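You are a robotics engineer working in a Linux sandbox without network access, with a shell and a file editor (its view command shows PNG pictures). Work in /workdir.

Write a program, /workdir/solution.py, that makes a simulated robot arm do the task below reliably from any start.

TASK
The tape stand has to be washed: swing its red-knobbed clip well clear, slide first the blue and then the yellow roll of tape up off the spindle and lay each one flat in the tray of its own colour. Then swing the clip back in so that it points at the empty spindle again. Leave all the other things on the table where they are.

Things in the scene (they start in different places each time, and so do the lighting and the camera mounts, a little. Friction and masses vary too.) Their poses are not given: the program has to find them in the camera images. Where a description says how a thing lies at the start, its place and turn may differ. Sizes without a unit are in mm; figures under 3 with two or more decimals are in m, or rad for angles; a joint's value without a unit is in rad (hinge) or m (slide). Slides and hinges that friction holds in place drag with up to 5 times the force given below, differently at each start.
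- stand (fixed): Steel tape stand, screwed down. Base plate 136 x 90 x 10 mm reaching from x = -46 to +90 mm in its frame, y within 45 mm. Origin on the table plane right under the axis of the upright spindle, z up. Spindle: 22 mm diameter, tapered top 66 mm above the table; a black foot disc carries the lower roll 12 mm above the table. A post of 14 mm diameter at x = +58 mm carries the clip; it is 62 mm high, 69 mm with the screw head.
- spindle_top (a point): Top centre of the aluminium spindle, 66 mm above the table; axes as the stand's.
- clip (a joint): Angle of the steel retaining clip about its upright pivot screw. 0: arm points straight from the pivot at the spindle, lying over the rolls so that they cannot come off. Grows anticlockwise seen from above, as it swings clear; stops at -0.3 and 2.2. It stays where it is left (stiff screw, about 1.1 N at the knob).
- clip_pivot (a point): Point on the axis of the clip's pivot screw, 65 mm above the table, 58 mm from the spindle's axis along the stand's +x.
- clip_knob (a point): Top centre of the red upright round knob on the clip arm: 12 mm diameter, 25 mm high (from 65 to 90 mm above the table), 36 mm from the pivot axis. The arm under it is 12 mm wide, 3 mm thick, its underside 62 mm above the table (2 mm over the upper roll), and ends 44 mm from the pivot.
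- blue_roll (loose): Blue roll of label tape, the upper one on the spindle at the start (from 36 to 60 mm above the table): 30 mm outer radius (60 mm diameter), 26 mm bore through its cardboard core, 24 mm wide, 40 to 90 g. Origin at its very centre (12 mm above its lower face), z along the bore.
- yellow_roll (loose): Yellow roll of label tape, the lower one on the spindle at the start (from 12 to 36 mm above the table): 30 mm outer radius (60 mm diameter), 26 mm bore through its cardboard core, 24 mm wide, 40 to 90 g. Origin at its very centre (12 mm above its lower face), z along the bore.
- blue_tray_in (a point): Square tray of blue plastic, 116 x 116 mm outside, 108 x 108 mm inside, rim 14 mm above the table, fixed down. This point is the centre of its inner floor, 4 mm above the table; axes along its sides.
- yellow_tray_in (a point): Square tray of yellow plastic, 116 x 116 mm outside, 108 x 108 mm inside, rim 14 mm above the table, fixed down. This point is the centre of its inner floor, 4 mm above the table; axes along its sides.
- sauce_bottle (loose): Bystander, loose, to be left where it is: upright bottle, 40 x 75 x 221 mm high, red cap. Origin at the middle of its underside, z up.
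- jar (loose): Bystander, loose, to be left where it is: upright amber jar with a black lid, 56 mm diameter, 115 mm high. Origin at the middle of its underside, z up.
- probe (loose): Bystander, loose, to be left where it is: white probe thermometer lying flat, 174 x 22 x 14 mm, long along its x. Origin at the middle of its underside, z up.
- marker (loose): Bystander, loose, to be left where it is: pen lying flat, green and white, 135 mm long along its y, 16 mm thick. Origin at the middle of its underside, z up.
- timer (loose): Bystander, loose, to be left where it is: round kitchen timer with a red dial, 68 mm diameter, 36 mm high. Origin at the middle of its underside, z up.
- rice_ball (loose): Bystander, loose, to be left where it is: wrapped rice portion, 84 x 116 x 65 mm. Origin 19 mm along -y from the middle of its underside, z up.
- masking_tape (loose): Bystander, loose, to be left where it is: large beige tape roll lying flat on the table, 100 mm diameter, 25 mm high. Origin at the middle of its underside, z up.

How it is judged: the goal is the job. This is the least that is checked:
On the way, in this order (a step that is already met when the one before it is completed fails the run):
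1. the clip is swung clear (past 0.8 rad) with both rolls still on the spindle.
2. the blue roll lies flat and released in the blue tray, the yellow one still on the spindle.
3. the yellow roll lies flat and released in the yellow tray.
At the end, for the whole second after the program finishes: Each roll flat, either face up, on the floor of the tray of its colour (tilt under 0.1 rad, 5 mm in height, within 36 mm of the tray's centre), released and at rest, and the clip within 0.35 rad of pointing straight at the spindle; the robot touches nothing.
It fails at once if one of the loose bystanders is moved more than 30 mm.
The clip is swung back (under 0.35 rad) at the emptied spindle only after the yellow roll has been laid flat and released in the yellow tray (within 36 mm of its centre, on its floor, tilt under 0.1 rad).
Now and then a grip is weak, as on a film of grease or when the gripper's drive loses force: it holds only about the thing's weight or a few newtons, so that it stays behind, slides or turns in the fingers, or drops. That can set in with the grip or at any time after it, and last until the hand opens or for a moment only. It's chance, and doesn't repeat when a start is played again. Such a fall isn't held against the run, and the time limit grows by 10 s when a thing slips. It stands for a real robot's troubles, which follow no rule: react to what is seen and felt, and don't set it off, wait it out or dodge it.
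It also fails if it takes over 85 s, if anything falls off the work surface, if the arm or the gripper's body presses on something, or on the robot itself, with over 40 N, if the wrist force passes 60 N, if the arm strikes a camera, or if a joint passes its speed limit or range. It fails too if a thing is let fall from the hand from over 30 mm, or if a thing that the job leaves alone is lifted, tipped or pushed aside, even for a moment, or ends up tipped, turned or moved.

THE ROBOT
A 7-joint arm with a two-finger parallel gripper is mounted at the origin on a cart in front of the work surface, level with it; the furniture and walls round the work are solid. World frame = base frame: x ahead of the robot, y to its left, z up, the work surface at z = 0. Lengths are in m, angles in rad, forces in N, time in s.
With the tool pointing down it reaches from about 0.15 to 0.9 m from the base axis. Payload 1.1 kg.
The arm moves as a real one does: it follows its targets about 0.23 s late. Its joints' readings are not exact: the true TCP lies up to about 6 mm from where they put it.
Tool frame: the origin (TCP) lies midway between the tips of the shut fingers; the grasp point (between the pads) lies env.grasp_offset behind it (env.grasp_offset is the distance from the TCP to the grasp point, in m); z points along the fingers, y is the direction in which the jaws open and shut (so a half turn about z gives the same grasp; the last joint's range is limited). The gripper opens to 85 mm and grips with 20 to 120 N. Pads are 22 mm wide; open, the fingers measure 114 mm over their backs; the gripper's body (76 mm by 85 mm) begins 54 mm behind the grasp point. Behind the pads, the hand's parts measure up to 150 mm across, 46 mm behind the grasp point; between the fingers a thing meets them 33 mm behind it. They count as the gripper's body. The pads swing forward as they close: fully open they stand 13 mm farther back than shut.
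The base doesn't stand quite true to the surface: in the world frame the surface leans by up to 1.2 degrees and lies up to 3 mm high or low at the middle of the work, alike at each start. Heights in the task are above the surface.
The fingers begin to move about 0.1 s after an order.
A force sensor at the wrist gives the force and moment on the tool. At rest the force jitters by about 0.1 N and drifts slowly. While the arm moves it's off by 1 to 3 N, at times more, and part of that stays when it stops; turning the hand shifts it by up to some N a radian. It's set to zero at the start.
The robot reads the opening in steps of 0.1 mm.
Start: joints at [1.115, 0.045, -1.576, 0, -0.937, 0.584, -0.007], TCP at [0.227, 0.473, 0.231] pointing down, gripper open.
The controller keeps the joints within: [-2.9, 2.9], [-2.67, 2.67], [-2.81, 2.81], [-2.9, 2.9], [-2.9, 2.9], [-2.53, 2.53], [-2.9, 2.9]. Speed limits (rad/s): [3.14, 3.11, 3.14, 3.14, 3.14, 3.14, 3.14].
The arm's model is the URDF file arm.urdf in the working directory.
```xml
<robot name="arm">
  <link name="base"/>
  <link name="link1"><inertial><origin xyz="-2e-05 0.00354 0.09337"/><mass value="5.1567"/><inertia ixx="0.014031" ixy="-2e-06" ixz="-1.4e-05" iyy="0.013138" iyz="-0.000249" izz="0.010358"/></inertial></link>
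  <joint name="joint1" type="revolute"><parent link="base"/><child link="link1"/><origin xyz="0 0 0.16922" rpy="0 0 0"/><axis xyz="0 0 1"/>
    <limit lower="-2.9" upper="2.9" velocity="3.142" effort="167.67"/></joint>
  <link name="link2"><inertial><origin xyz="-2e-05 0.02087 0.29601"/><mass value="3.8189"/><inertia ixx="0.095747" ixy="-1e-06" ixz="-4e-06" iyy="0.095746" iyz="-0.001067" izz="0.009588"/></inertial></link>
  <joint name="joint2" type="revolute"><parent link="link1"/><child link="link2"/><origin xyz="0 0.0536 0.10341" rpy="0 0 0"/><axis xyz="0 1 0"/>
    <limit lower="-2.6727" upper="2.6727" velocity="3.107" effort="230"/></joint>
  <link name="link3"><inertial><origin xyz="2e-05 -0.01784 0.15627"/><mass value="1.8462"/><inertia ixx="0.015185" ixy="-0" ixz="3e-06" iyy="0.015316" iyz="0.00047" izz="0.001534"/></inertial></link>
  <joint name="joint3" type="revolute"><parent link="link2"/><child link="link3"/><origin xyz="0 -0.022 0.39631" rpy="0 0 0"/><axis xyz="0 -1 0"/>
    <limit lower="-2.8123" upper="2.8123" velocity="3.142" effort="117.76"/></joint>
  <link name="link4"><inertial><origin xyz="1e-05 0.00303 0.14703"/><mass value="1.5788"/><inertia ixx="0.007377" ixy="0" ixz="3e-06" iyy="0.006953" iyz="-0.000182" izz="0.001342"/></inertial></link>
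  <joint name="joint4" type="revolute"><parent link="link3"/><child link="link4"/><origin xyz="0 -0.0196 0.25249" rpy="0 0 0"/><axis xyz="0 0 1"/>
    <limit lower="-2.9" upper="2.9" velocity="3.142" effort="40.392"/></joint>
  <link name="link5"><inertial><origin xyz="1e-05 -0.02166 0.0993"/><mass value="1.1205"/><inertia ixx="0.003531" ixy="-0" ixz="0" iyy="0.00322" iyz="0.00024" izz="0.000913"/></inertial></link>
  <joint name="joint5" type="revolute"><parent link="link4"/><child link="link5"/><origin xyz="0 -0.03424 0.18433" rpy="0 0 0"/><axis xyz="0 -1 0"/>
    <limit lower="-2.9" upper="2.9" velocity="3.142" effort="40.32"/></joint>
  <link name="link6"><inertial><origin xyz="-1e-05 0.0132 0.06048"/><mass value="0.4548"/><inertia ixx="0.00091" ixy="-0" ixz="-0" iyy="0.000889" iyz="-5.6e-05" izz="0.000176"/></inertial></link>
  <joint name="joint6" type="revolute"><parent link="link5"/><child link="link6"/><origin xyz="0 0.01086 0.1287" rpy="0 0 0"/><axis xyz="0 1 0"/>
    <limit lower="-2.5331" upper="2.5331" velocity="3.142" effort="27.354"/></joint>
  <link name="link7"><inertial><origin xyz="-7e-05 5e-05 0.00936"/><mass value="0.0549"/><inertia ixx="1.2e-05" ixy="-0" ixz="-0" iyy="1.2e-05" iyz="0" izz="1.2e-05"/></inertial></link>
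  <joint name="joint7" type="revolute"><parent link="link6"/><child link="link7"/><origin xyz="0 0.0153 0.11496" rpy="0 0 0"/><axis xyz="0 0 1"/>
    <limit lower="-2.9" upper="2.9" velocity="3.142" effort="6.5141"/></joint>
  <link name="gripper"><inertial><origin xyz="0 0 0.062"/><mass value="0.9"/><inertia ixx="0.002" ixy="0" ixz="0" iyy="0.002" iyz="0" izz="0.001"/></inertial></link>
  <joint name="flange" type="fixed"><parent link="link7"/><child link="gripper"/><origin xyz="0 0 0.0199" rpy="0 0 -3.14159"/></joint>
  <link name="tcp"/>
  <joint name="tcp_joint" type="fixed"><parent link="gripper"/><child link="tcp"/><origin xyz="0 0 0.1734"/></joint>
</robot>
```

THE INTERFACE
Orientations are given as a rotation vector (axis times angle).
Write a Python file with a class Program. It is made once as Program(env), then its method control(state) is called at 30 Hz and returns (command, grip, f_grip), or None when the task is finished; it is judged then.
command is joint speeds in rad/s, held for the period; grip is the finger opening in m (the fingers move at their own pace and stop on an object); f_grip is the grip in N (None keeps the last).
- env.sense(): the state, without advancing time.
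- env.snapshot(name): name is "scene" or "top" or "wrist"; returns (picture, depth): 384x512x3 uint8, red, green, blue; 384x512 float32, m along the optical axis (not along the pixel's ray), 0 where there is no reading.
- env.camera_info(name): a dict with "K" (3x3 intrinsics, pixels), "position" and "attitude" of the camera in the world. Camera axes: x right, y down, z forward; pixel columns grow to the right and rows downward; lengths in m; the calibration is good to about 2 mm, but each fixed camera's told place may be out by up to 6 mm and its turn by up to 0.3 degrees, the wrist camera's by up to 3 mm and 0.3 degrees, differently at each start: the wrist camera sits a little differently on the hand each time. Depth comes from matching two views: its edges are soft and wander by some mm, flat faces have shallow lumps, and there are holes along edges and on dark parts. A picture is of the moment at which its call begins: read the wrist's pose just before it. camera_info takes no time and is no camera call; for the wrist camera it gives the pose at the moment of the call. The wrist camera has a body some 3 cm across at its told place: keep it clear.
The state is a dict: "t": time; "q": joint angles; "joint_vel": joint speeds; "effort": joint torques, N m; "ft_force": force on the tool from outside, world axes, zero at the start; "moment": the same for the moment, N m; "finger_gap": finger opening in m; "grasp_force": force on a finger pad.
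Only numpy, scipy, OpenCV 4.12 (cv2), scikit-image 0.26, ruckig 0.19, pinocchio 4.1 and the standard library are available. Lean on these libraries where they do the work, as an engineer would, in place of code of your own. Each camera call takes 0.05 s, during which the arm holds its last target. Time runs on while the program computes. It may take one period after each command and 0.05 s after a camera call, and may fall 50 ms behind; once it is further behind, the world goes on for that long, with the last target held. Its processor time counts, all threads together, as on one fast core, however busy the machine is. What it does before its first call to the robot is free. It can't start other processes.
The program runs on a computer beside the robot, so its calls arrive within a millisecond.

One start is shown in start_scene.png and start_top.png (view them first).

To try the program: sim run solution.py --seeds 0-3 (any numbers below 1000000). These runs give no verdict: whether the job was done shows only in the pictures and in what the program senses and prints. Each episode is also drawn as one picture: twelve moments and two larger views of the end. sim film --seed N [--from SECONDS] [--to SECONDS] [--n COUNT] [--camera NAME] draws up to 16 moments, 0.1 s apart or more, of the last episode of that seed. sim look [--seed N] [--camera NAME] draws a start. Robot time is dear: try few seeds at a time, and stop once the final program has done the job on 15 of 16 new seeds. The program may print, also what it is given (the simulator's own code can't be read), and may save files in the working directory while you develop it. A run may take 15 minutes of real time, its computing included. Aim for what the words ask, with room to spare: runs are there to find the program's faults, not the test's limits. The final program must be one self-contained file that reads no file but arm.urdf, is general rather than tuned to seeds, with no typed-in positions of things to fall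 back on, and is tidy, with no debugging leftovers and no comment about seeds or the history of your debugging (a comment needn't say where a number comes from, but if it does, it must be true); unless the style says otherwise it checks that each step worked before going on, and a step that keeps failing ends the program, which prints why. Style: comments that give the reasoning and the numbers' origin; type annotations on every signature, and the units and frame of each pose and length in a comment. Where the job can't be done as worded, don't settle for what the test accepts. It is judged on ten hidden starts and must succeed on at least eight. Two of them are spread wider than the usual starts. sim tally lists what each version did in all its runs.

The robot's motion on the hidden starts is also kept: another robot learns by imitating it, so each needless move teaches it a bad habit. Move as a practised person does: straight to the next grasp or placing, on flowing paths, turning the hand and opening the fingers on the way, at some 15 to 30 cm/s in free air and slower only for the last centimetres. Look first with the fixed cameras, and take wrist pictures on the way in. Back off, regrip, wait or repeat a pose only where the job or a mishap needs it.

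View /workdir/start_scene.png

View /workdir/start_top.png

```bash
cd /workdir; ls -la; sim --help; sim run --help; sim look --help; sim film --help; nproc; python -V
```

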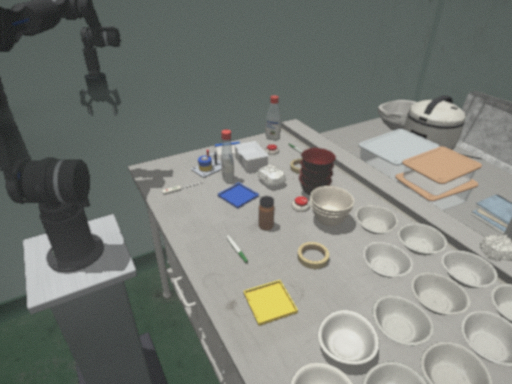

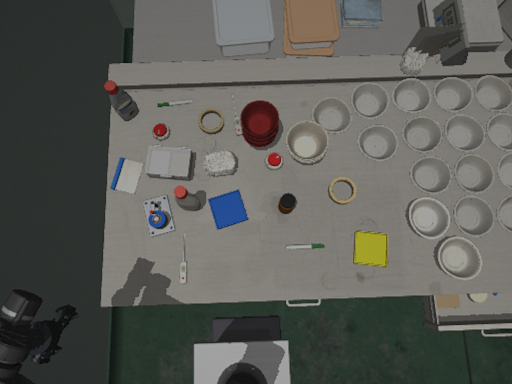

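```text
total 556
drwxr-xr-x  3 agent agent   4096 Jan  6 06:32 .
drwxr-xr-x 23 root  root    4096 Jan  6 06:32 ..
-rw-r--r--  1 agent agent   3468 Jan  1  1970 arm.urdf
drwxr-xr-x  2 agent agent   4096 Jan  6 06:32 pics
-rw-r--r--  1 agent agent 304034 Jan  1  1970 start_scene.png
-rw-r--r--  1 agent agent 244820 Jan  1  1970 start_top.png
usage: sim [-h] {run,look,film,tally} ...

positional arguments:
  {run,look,film,tally}

options:
  -h, --help            show this help message and exit
usage: sim run [-h] [--seeds SEEDS] [--film] program

positional arguments:
  program

options:
  -h, --help     show this help message and exit
  --seeds SEEDS
  --film
usage: sim look [-h] [--seed SEED] [--camera CAMERA]

options:
  -h, --help       show this help message and exit
  --seed SEED
  --camera CAMERA
usage: sim film [-h] [--seed SEED] [--from START] [--to STOP] [--n N]
                [--camera CAMERA]

options:
  -h, --help       show this help message and exit
  --seed SEED
  --from START
  --to STOP
  --n N
  --camera CAMERA
4
Python 3.13.15
```

```bash
cd /workdir; mkdir -p dev data; cat > dev/cap.py <<'E'
import numpy as np, pickle, os, time
class Program:
    def __init__(s, env):
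        s.env=env
    def control(s, st):
        e=s.env
        d={'st':st,'go':e.grasp_offset}
        for n in ('top','scene','wrist'):
            d[n]=(e.camera_info(n),)+tuple(e.snapshot(n))
        d['top2']=(e.camera_info('top'),)+tuple(e.snapshot('top'))
        k=len(os.listdir('/workdir/data'))
        pickle.dump(d,open(f'/workdir/data/s{time.time_ns()}.pkl','wb'))
        print(e.grasp_offset, st, [d[n][0] for n in ('top','scene','wrist')], [a for a in dir(e) if a[0]!='_'])
        return None
E
time sim run dev/cap.py --seeds 0-1; ls -la data pics; cat arm.urdf | head -5
```

```text
seed 0: ran (1.5 s)
  peaks (forces smoothed over 0.04 s; joint_speed as a share of its limit): {'wrist_N': 0.06, 'joint_speed': 0.0}
  printed:
    0.0187 {'t': 0.0, 'q': array([ 1.11548670e+00,  4.51966847e-02, -1.57651352e+00,  6.84445212e-05,
           -9.36938476e-01,  5.84391659e-01, -7.49426442e-03]), 'joint_vel': array([-0.0011782 , -0.00046676, -0.00119475,  0.00015212,  0.00143172,
            0.00232203,  0.00021413]), 'effort': array([ 3.92989065e-01, -2.26826326e+01,  2.68521347e+01, -6.03816410e-01,
            1.53481466e+00,  6.52130403e-03,  3.39143415e-02]), 'ft_force': array([0., 0., 0.]), 'moment': array([-0.00374321, -0.00242125, -0.00563038]), 'grasp_force': 0.0, 'finger_gap': 0.08541} [{'K': array([[387.86818209,   0.        , 254.84145707],
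           [  0.        , 387.86818209, 195.82771809],
           [  0.        ,   0.        ,   1.        ]]), 'position': array([ 0.32123586, -0.0287566 ,  1.36465586]), 'attitude': array([-2.10297057,  2.10958481, -0.25302315])}, {'K': array([[369.959647  ,   0.        , 250.83808451],
           [  0.        , 369.959647  , 189.75155277],
           [  0.        ,   0.        ,   1.        ]]), 'position': array([ 0.0654393 , -1.03260935,  0.81938724]), 'attitude': array([-2.10508349,  0.54999311, -0.28220297])}, {'K': array([[287.59545533,   0.        , 257.97324952],
           [  0.        , 287.59545533, 196.03701507],
           [  0.        ,   0.        ,   1.        ]]), 'position': array([0.26230768, 0.53910511, 0.37295639]), 'attitude': array([ 2.77746618, -0.63318225, -0.09593333])}] ['Unreachable', 'camera_info', 'grasp_offset', 'sense', 'snapshot']
seed 1: ran (1.5 s)
  peaks (forces smoothed over 0.04 s; joint_speed as a share of its limit): {'wrist_N': 0.06, 'joint_speed': 0.0}
  printed:
    0.0187 {'t': 0.0, 'q': array([ 1.11549042e+00,  4.52000891e-02, -1.57651870e+00,  6.47469634e-05,
           -9.36937426e-01,  5.84401485e-01, -7.50160676e-03]), 'joint_vel': array([-1.00821689e-03, -3.50756572e-05,  1.02297486e-03,  1.15771370e-03,
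            1.57763514e-03,  1.43970229e-03,  5.47153214e-04]), 'effort': array([ 3.97934497e-01, -2.26458339e+01,  2.68698252e+01, -5.60011658e-01,
            1.56759449e+00,  2.06545882e-02,  3.33381726e-02]), 'ft_force': array([0., 0., 0.]), 'moment': array([ 0.00555612, -0.01271214,  0.00376102]), 'grasp_force': 0.0, 'finger_gap': 0.08541} [{'K': array([[387.86818209,   0.        , 254.84145707],
           [  0.        , 387.86818209, 195.82771809],
           [  0.        ,   0.        ,   1.        ]]), 'position': array([ 0.32108366, -0.03949359,  1.36028131]), 'attitude': array([-2.10241012,  2.14009589, -0.23227143])}, {'K': array([[369.959647  ,   0.        , 250.83808451],
           [  0.        , 369.959647  , 189.75155277],
           [  0.        ,   0.        ,   1.        ]]), 'position': array([ 0.08156671, -1.01419619,  0.82212459]), 'attitude': array([-2.11052463,  0.53276252, -0.30751763])}, {'K': array([[287.59545533,   0.        , 257.97324952],
           [  0.        , 287.59545533, 196.03701507],
           [  0.        ,   0.        ,   1.        ]]), 'position': array([0.26230727, 0.53910526, 0.37295458]), 'attitude': array([ 2.77746618, -0.63318225, -0.09593333])}] ['Unreachable', 'camera_info', 'grasp_offset', 'sense', 'snapshot']
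2 run
data:
total 10768
drwxr-xr-x 2 agent agent    4096 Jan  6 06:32 .
drwxr-xr-x 5 agent agent    4096 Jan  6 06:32 ..
-rw-r--r-- 1 agent agent 5507029 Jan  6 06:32 s1799217146998027907.pkl
-rw-r--r-- 1 agent agent 5507029 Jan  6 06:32 s1799217147055614215.pkl

pics:
total 8
drwxr-xr-x 2 agent agent 4096 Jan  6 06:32 .
drwxr-xr-x 5 agent agent 4096 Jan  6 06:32 ..
<robot name="arm">
  <link name="base"/>
  <link name="link1"><inertial><origin xyz="-2e-05 0.00354 0.09337"/><mass value="5.1567"/><inertia ixx="0.014031" ixy="-2e-06" ixz="-1.4e-05" iyy="0.013138" iyz="-0.000249" izz="0.010358"/></inertial></link>
  <joint name="joint1" type="revolute"><parent link="base"/><child link="link1"/><origin xyz="0 0 0.16922" rpy="0 0 0"/><axis xyz="0 0 1"/>
    <limit lower="-2.9" upper="2.9" velocity="3.142" effort="167.67"/></joint>

real	0m7.818s
user	0m0.027s
sys	0m0.009s
```

```bash
cd /workdir; sim run dev/cap.py --seeds 2-15 | grep -c ran; ls pics data; cat > dev/v.py <<'E'
import pickle,glob,numpy as np,cv2
fs=sorted(glob.glob('data/s*.pkl'))
D=[pickle.load(open(f,'rb')) for f in fs]
ims=[d['top'][1][60:340,60:440] for d in D]
for k in range(0,len(ims),8):
    a=ims[k:k+8]
    m=np.vstack([np.hstack(a[:4]),np.hstack(a[4:8])])
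    cv2.imwrite(f'pics/tops{k//8}.png',cv2.resize(m,None,fx=1.3,fy=1.3)[...,::-1])
d=D[0]
rows=[]
for n in ('top','scene','wrist'):
    z=d[n][2]; v=z>0
    lo,hi=np.percentile(z[v],[3,80])
    c=cv2.applyColorMap((np.clip((z-lo)/(hi-lo),0,1)*255).astype(np.uint8),cv2.COLORMAP_TURBO); c[~v]=0
    rows.append(np.vstack([d[n][1][...,::-1],c]))
cv2.imwrite('pics/d.png',np.hstack(rows))
E
python dev/v.py
```

View /workdir/pics/tops0.png

View /workdir/pics/tops1.png

View /workdir/pics/d.png

```text
14
data:
s1799217146998027907.pkl
s1799217147055614215.pkl
s1799217166832245228.pkl
s1799217167238379124.pkl
s1799217167958090083.pkl
s1799217168412634054.pkl
s1799217174215322075.pkl
s1799217175365315700.pkl
s1799217176002974884.pkl
s1799217176746393818.pkl
s1799217181167672675.pkl
s1799217182367583107.pkl
s1799217182834990002.pkl
s1799217184521989216.pkl
s1799217187504017685.pkl
s1799217188403624476.pkl

pics:
```

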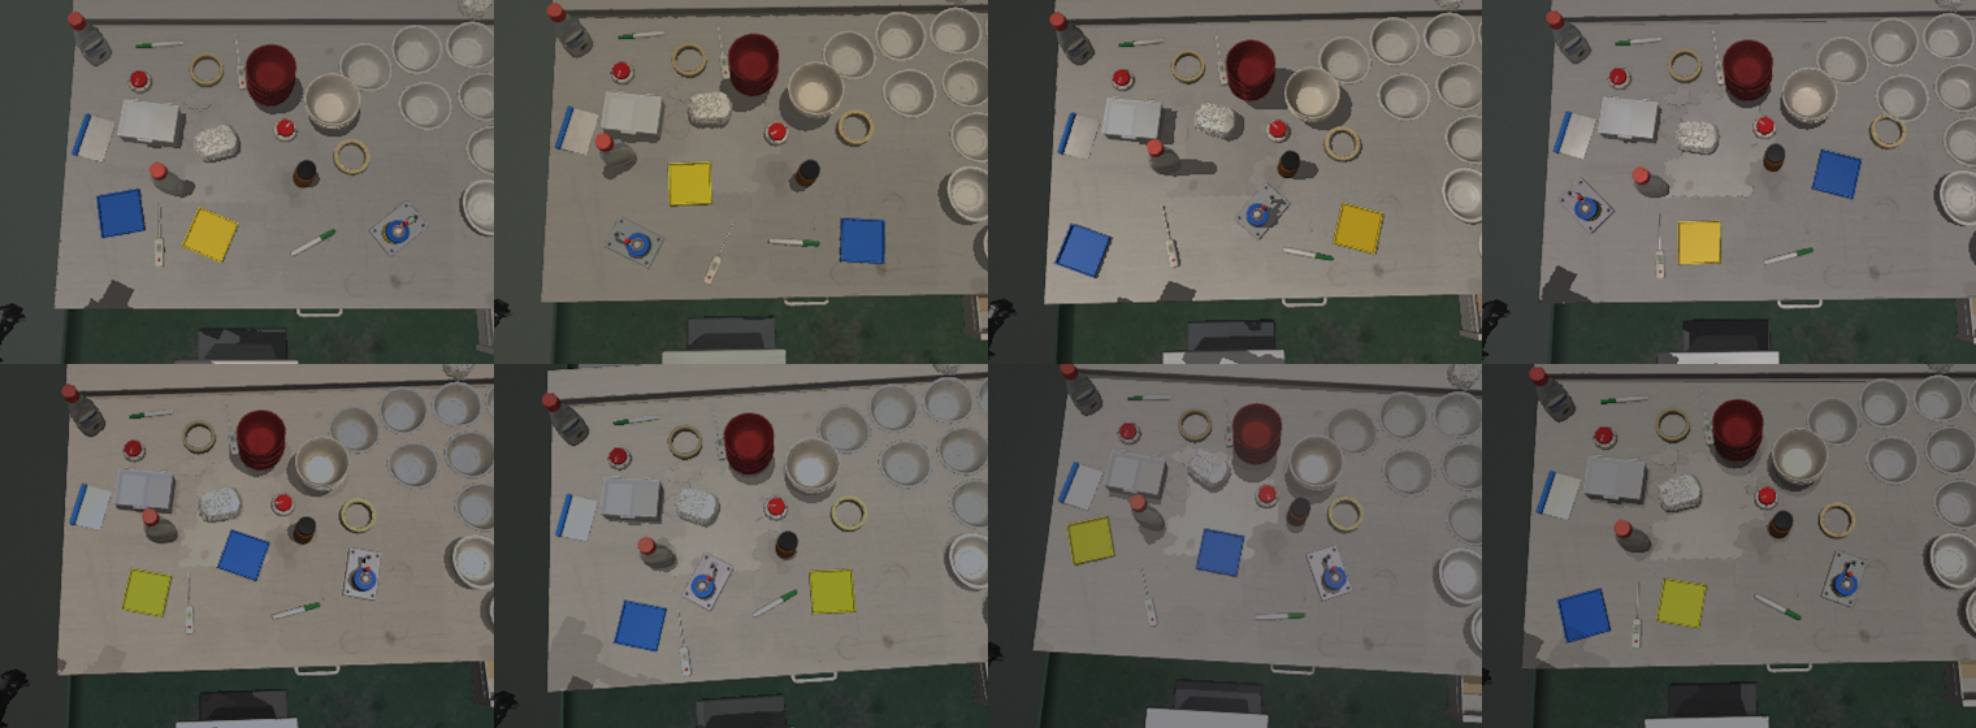

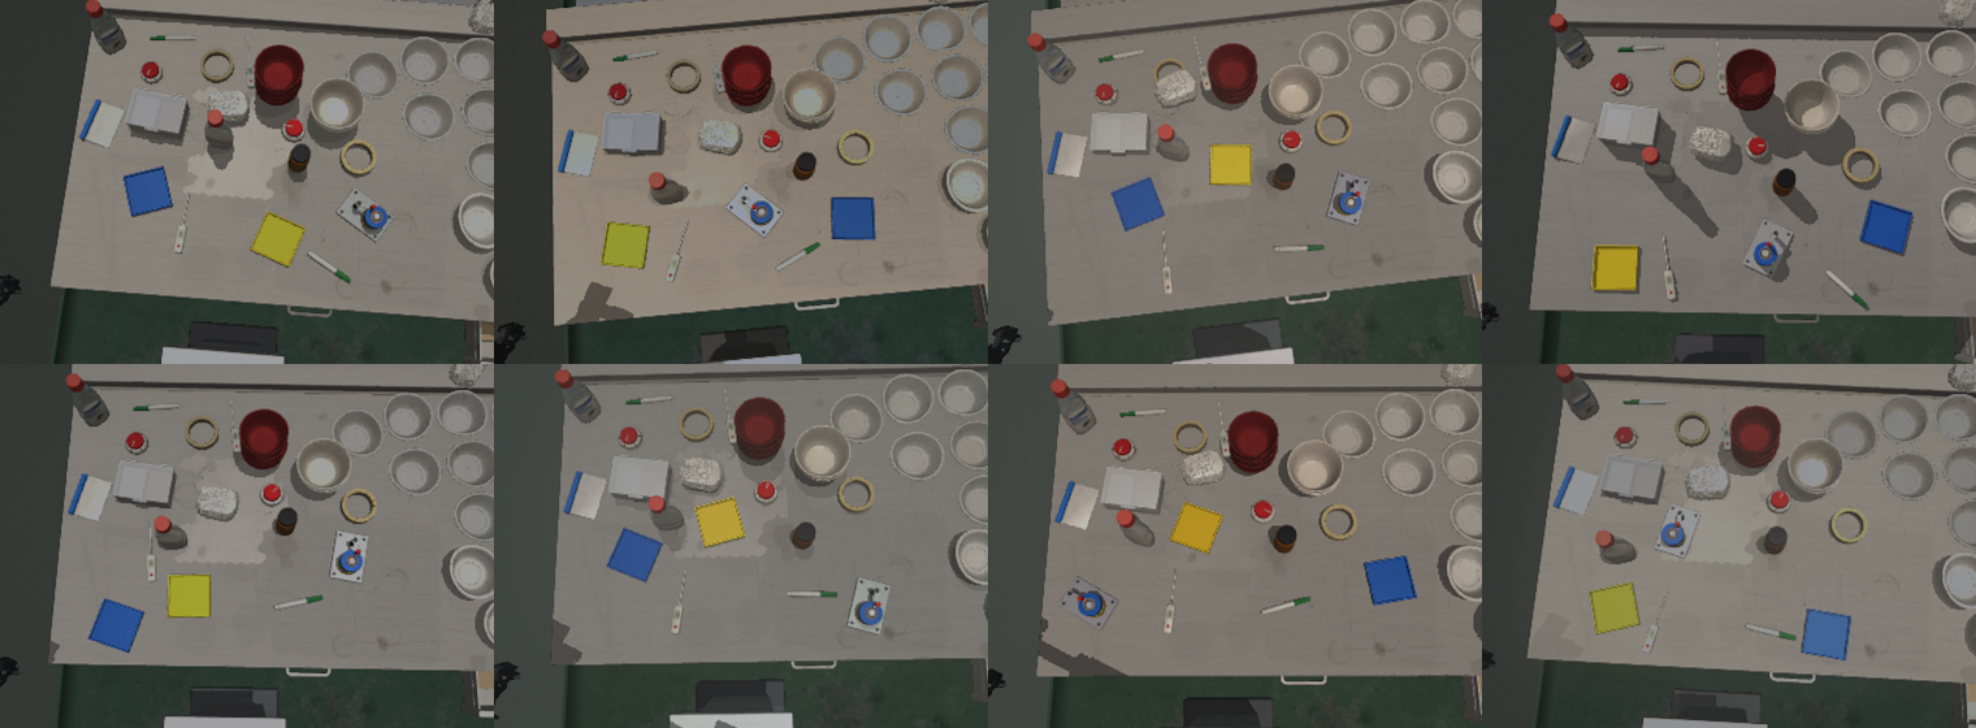

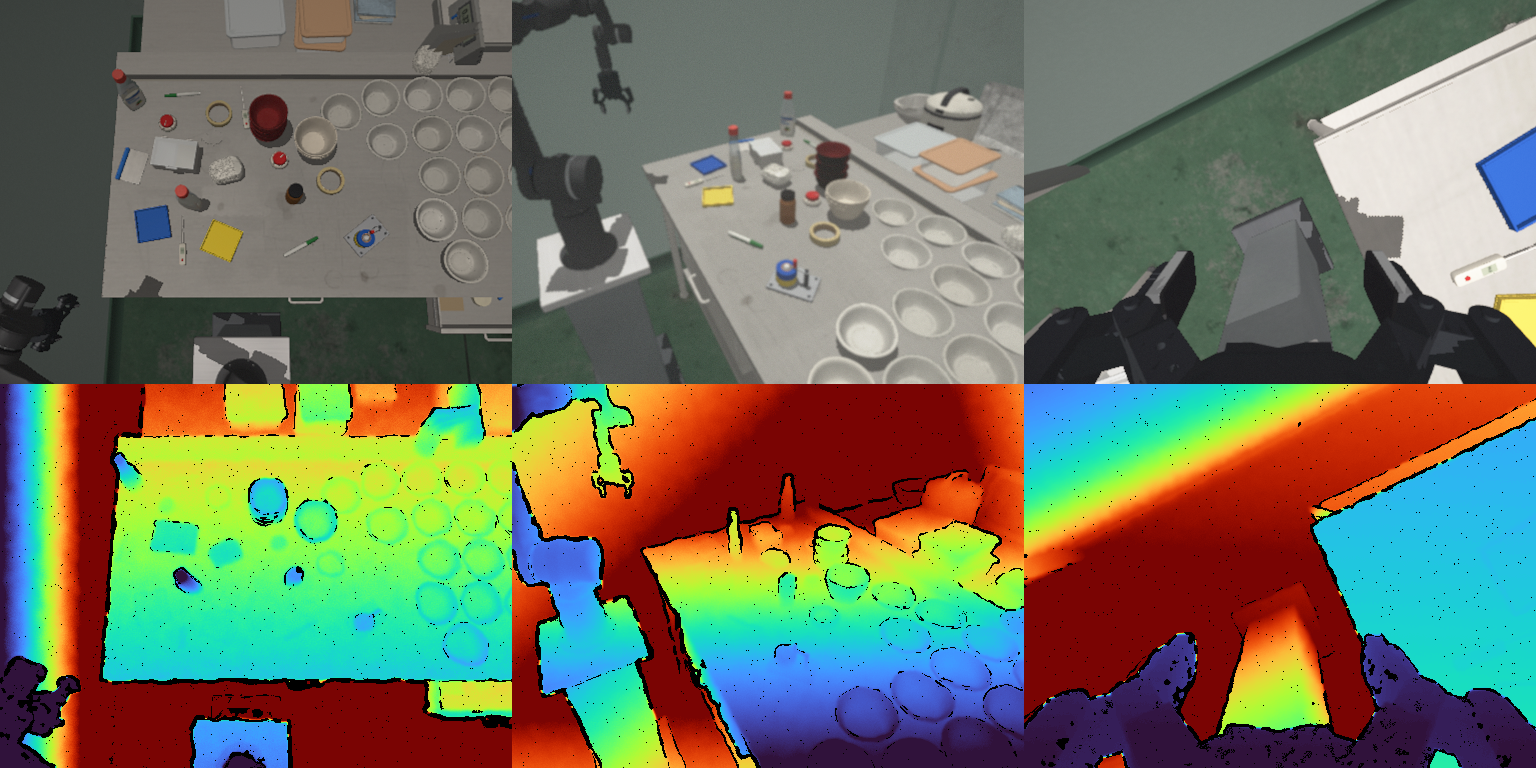

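```bash
cd /workdir; cat > dev/v2.py <<'E'
import pickle,glob,numpy as np,cv2,pinocchio as pin
from scipy.spatial.transform import Rotation as Rot
np.set_printoptions(precision=4,suppress=True)
fs=sorted(glob.glob('data/s*.pkl'))
D=[pickle.load(open(f,'rb')) for f in fs]
m=pin.buildModelFromUrdf('arm.urdf');dd=m.createData();fid=m.getFrameId('tcp')
pin.framesForwardKinematics(m,dd,D[0]['st']['q']);T=dd.oMf[fid]
print(T);ci=D[0]['wrist'][0]
print(T.rotation.T@(ci['position']-T.translation),T.rotation.T@Rot.from_rotvec(ci['attitude']).as_matrix())
def cloud(ci,z):
    K=ci['K'];v,u=np.mgrid[:384,:512]
    r=np.dstack([(u-K[0,2])/K[0,0],(v-K[1,2])/K[1,1],np.ones_like(z)])
    return (r*z[...,None])@Rot.from_rotvec(ci['attitude']).as_matrix().T+ci['position']
crops=[];hs=[];fing=[]
for d in D:
    ci,im,z=d['top'];P=cloud(ci,z)
    ok=(z>0)&(abs(P[...,2])<.03)&(P[...,0]>.3)&(P[...,0]<.8)&(abs(P[...,1])<.45)
    p=P[ok];A=np.c_[p[:,:2]-[.5,0],np.ones(len(p))];k=np.ones(len(p),bool)
    for t in (.01,.006,.004,.004,.004):
        c=np.linalg.lstsq(A[k],p[k,2],rcond=None)[0];k=abs(A@c-p[:,2])<t
    H=P[...,2]-((P[...,:2]-[.5,0])@c[:2]+c[2])
    hsv=cv2.cvtColor(im,cv2.COLOR_RGB2HSV)
    b=(hsv[...,0]>100)&(hsv[...,0]<125)&(hsv[...,1]>110)&(H>.03)&(H<.08)&(z>0)&(P[...,0]<.7)&(P[...,0]>.25)
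    v,u=np.nonzero(b);u0,v0=int(np.median(u)),int(np.median(v))
    print(c,np.std((A@c-p[:,2])[k]).round(4),np.median(P[b],0),np.median(H[b]).round(3),b.sum(),np.median(hsv[b],0))
    crops.append(cv2.resize(im[v0-32:v0+28,u0-30:u0+30],None,fx=4,fy=4,interpolation=cv2.INTER_CUBIC)[...,::-1])
    h=cv2.applyColorMap((np.clip((H+.01)/.1,0,1)*255).astype(np.uint8),cv2.COLORMAP_TURBO);h[z==0]=0
    hs.append(cv2.resize(h[v0-32:v0+28,u0-30:u0+30],None,fx=4,fy=4,interpolation=0))
    fing.append(d['wrist'][1][230:384,90:450,::-1])
cv2.imwrite('pics/c.png',np.vstack([np.hstack(crops[:8]),np.hstack(hs[:8]),np.hstack(crops[8:]),np.hstack(hs[8:])]))
cv2.imwrite('pics/f.png',cv2.resize(np.vstack([np.hstack(fing[i:i+2]) for i in (0,2,4)]),None,fx=2.5,fy=2.5,interpolation=cv2.INTER_CUBIC))
E
python dev/v2.py
```

View /workdir/pics/c.png

View /workdir/pics/f.png

```text
  R =
    0.433002     0.901393 -0.000698001
    0.901392    -0.433003  -0.00127014
 -0.00144713 -7.91993e-05    -0.999999
  p = 0.227125 0.472857   0.2306

[ 0.0747  0.003  -0.1425] [[-0.0005 -0.9561 -0.2931]
 [ 1.     -0.0004 -0.0005]
 [ 0.0003 -0.2931  0.9561]]
[ 0.0148 -0.0087  0.0033] 0.0022 [ 0.4721 -0.4107  0.065 ] 0.059 148 [109. 200. 127.]
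[ 0.0151 -0.0067 -0.003 ] 0.0021 [0.4121 0.217  0.0497] 0.055 152 [108. 192. 135.]
[ 0.0171 -0.0086 -0.0036] 0.0022 [ 0.5015 -0.0928  0.0545] 0.057 126 [109. 185. 137.]
[ 0.0177 -0.0139  0.0032] 0.0022 [0.5199 0.3391 0.0514] 0.053 140 [109.  182.  132.5]
[ 0.0179 -0.0105  0.0023] 0.0021 [ 0.4928 -0.3446  0.064 ] 0.058 145 [109. 185. 148.]
[ 0.0148 -0.0097 -0.0062] 0.0022 [0.51   0.0623 0.0516] 0.058 141 [108. 185. 150.]
[ 0.0229 -0.0124  0.0035] 0.0022 [ 0.5065 -0.3146  0.0629] 0.055 114 [111. 156. 133.]
[ 0.0222 -0.0087  0.0036] 0.0021 [ 0.4795 -0.358   0.0626] 0.056 151 [109. 193. 133.]
[ 0.0176 -0.0102  0.0011] 0.0021 [ 0.5253 -0.3671  0.0595] 0.054 135 [109. 178. 141.]
[ 0.0152 -0.0103  0.0023] 0.0021 [ 0.5105 -0.0992  0.0607] 0.057 130 [108. 180. 136.]
[ 0.0201 -0.0051  0.0078] 0.0022 [ 0.4989 -0.35    0.0644] 0.055 133 [109. 163. 150.]
[ 0.0115 -0.0116 -0.0008] 0.0021 [ 0.4182 -0.1288  0.0541] 0.054 145 [109. 199. 143.]
[ 0.0177 -0.0073 -0.0012] 0.0022 [ 0.5569 -0.3217  0.0591] 0.057 145 [109. 175. 158.]
[ 0.0255 -0.0095  0.0054] 0.0021 [ 0.3988 -0.3538  0.0632] 0.057 149 [109. 162. 149.]
[ 0.0178 -0.01   -0.0046] 0.0022 [0.4536 0.3351 0.0467] 0.056 164 [109. 196. 138.]
[ 0.0142 -0.0072  0.0017] 0.0021 [0.6141 0.1201 0.0546] 0.052 126 [110. 154. 153.]
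```

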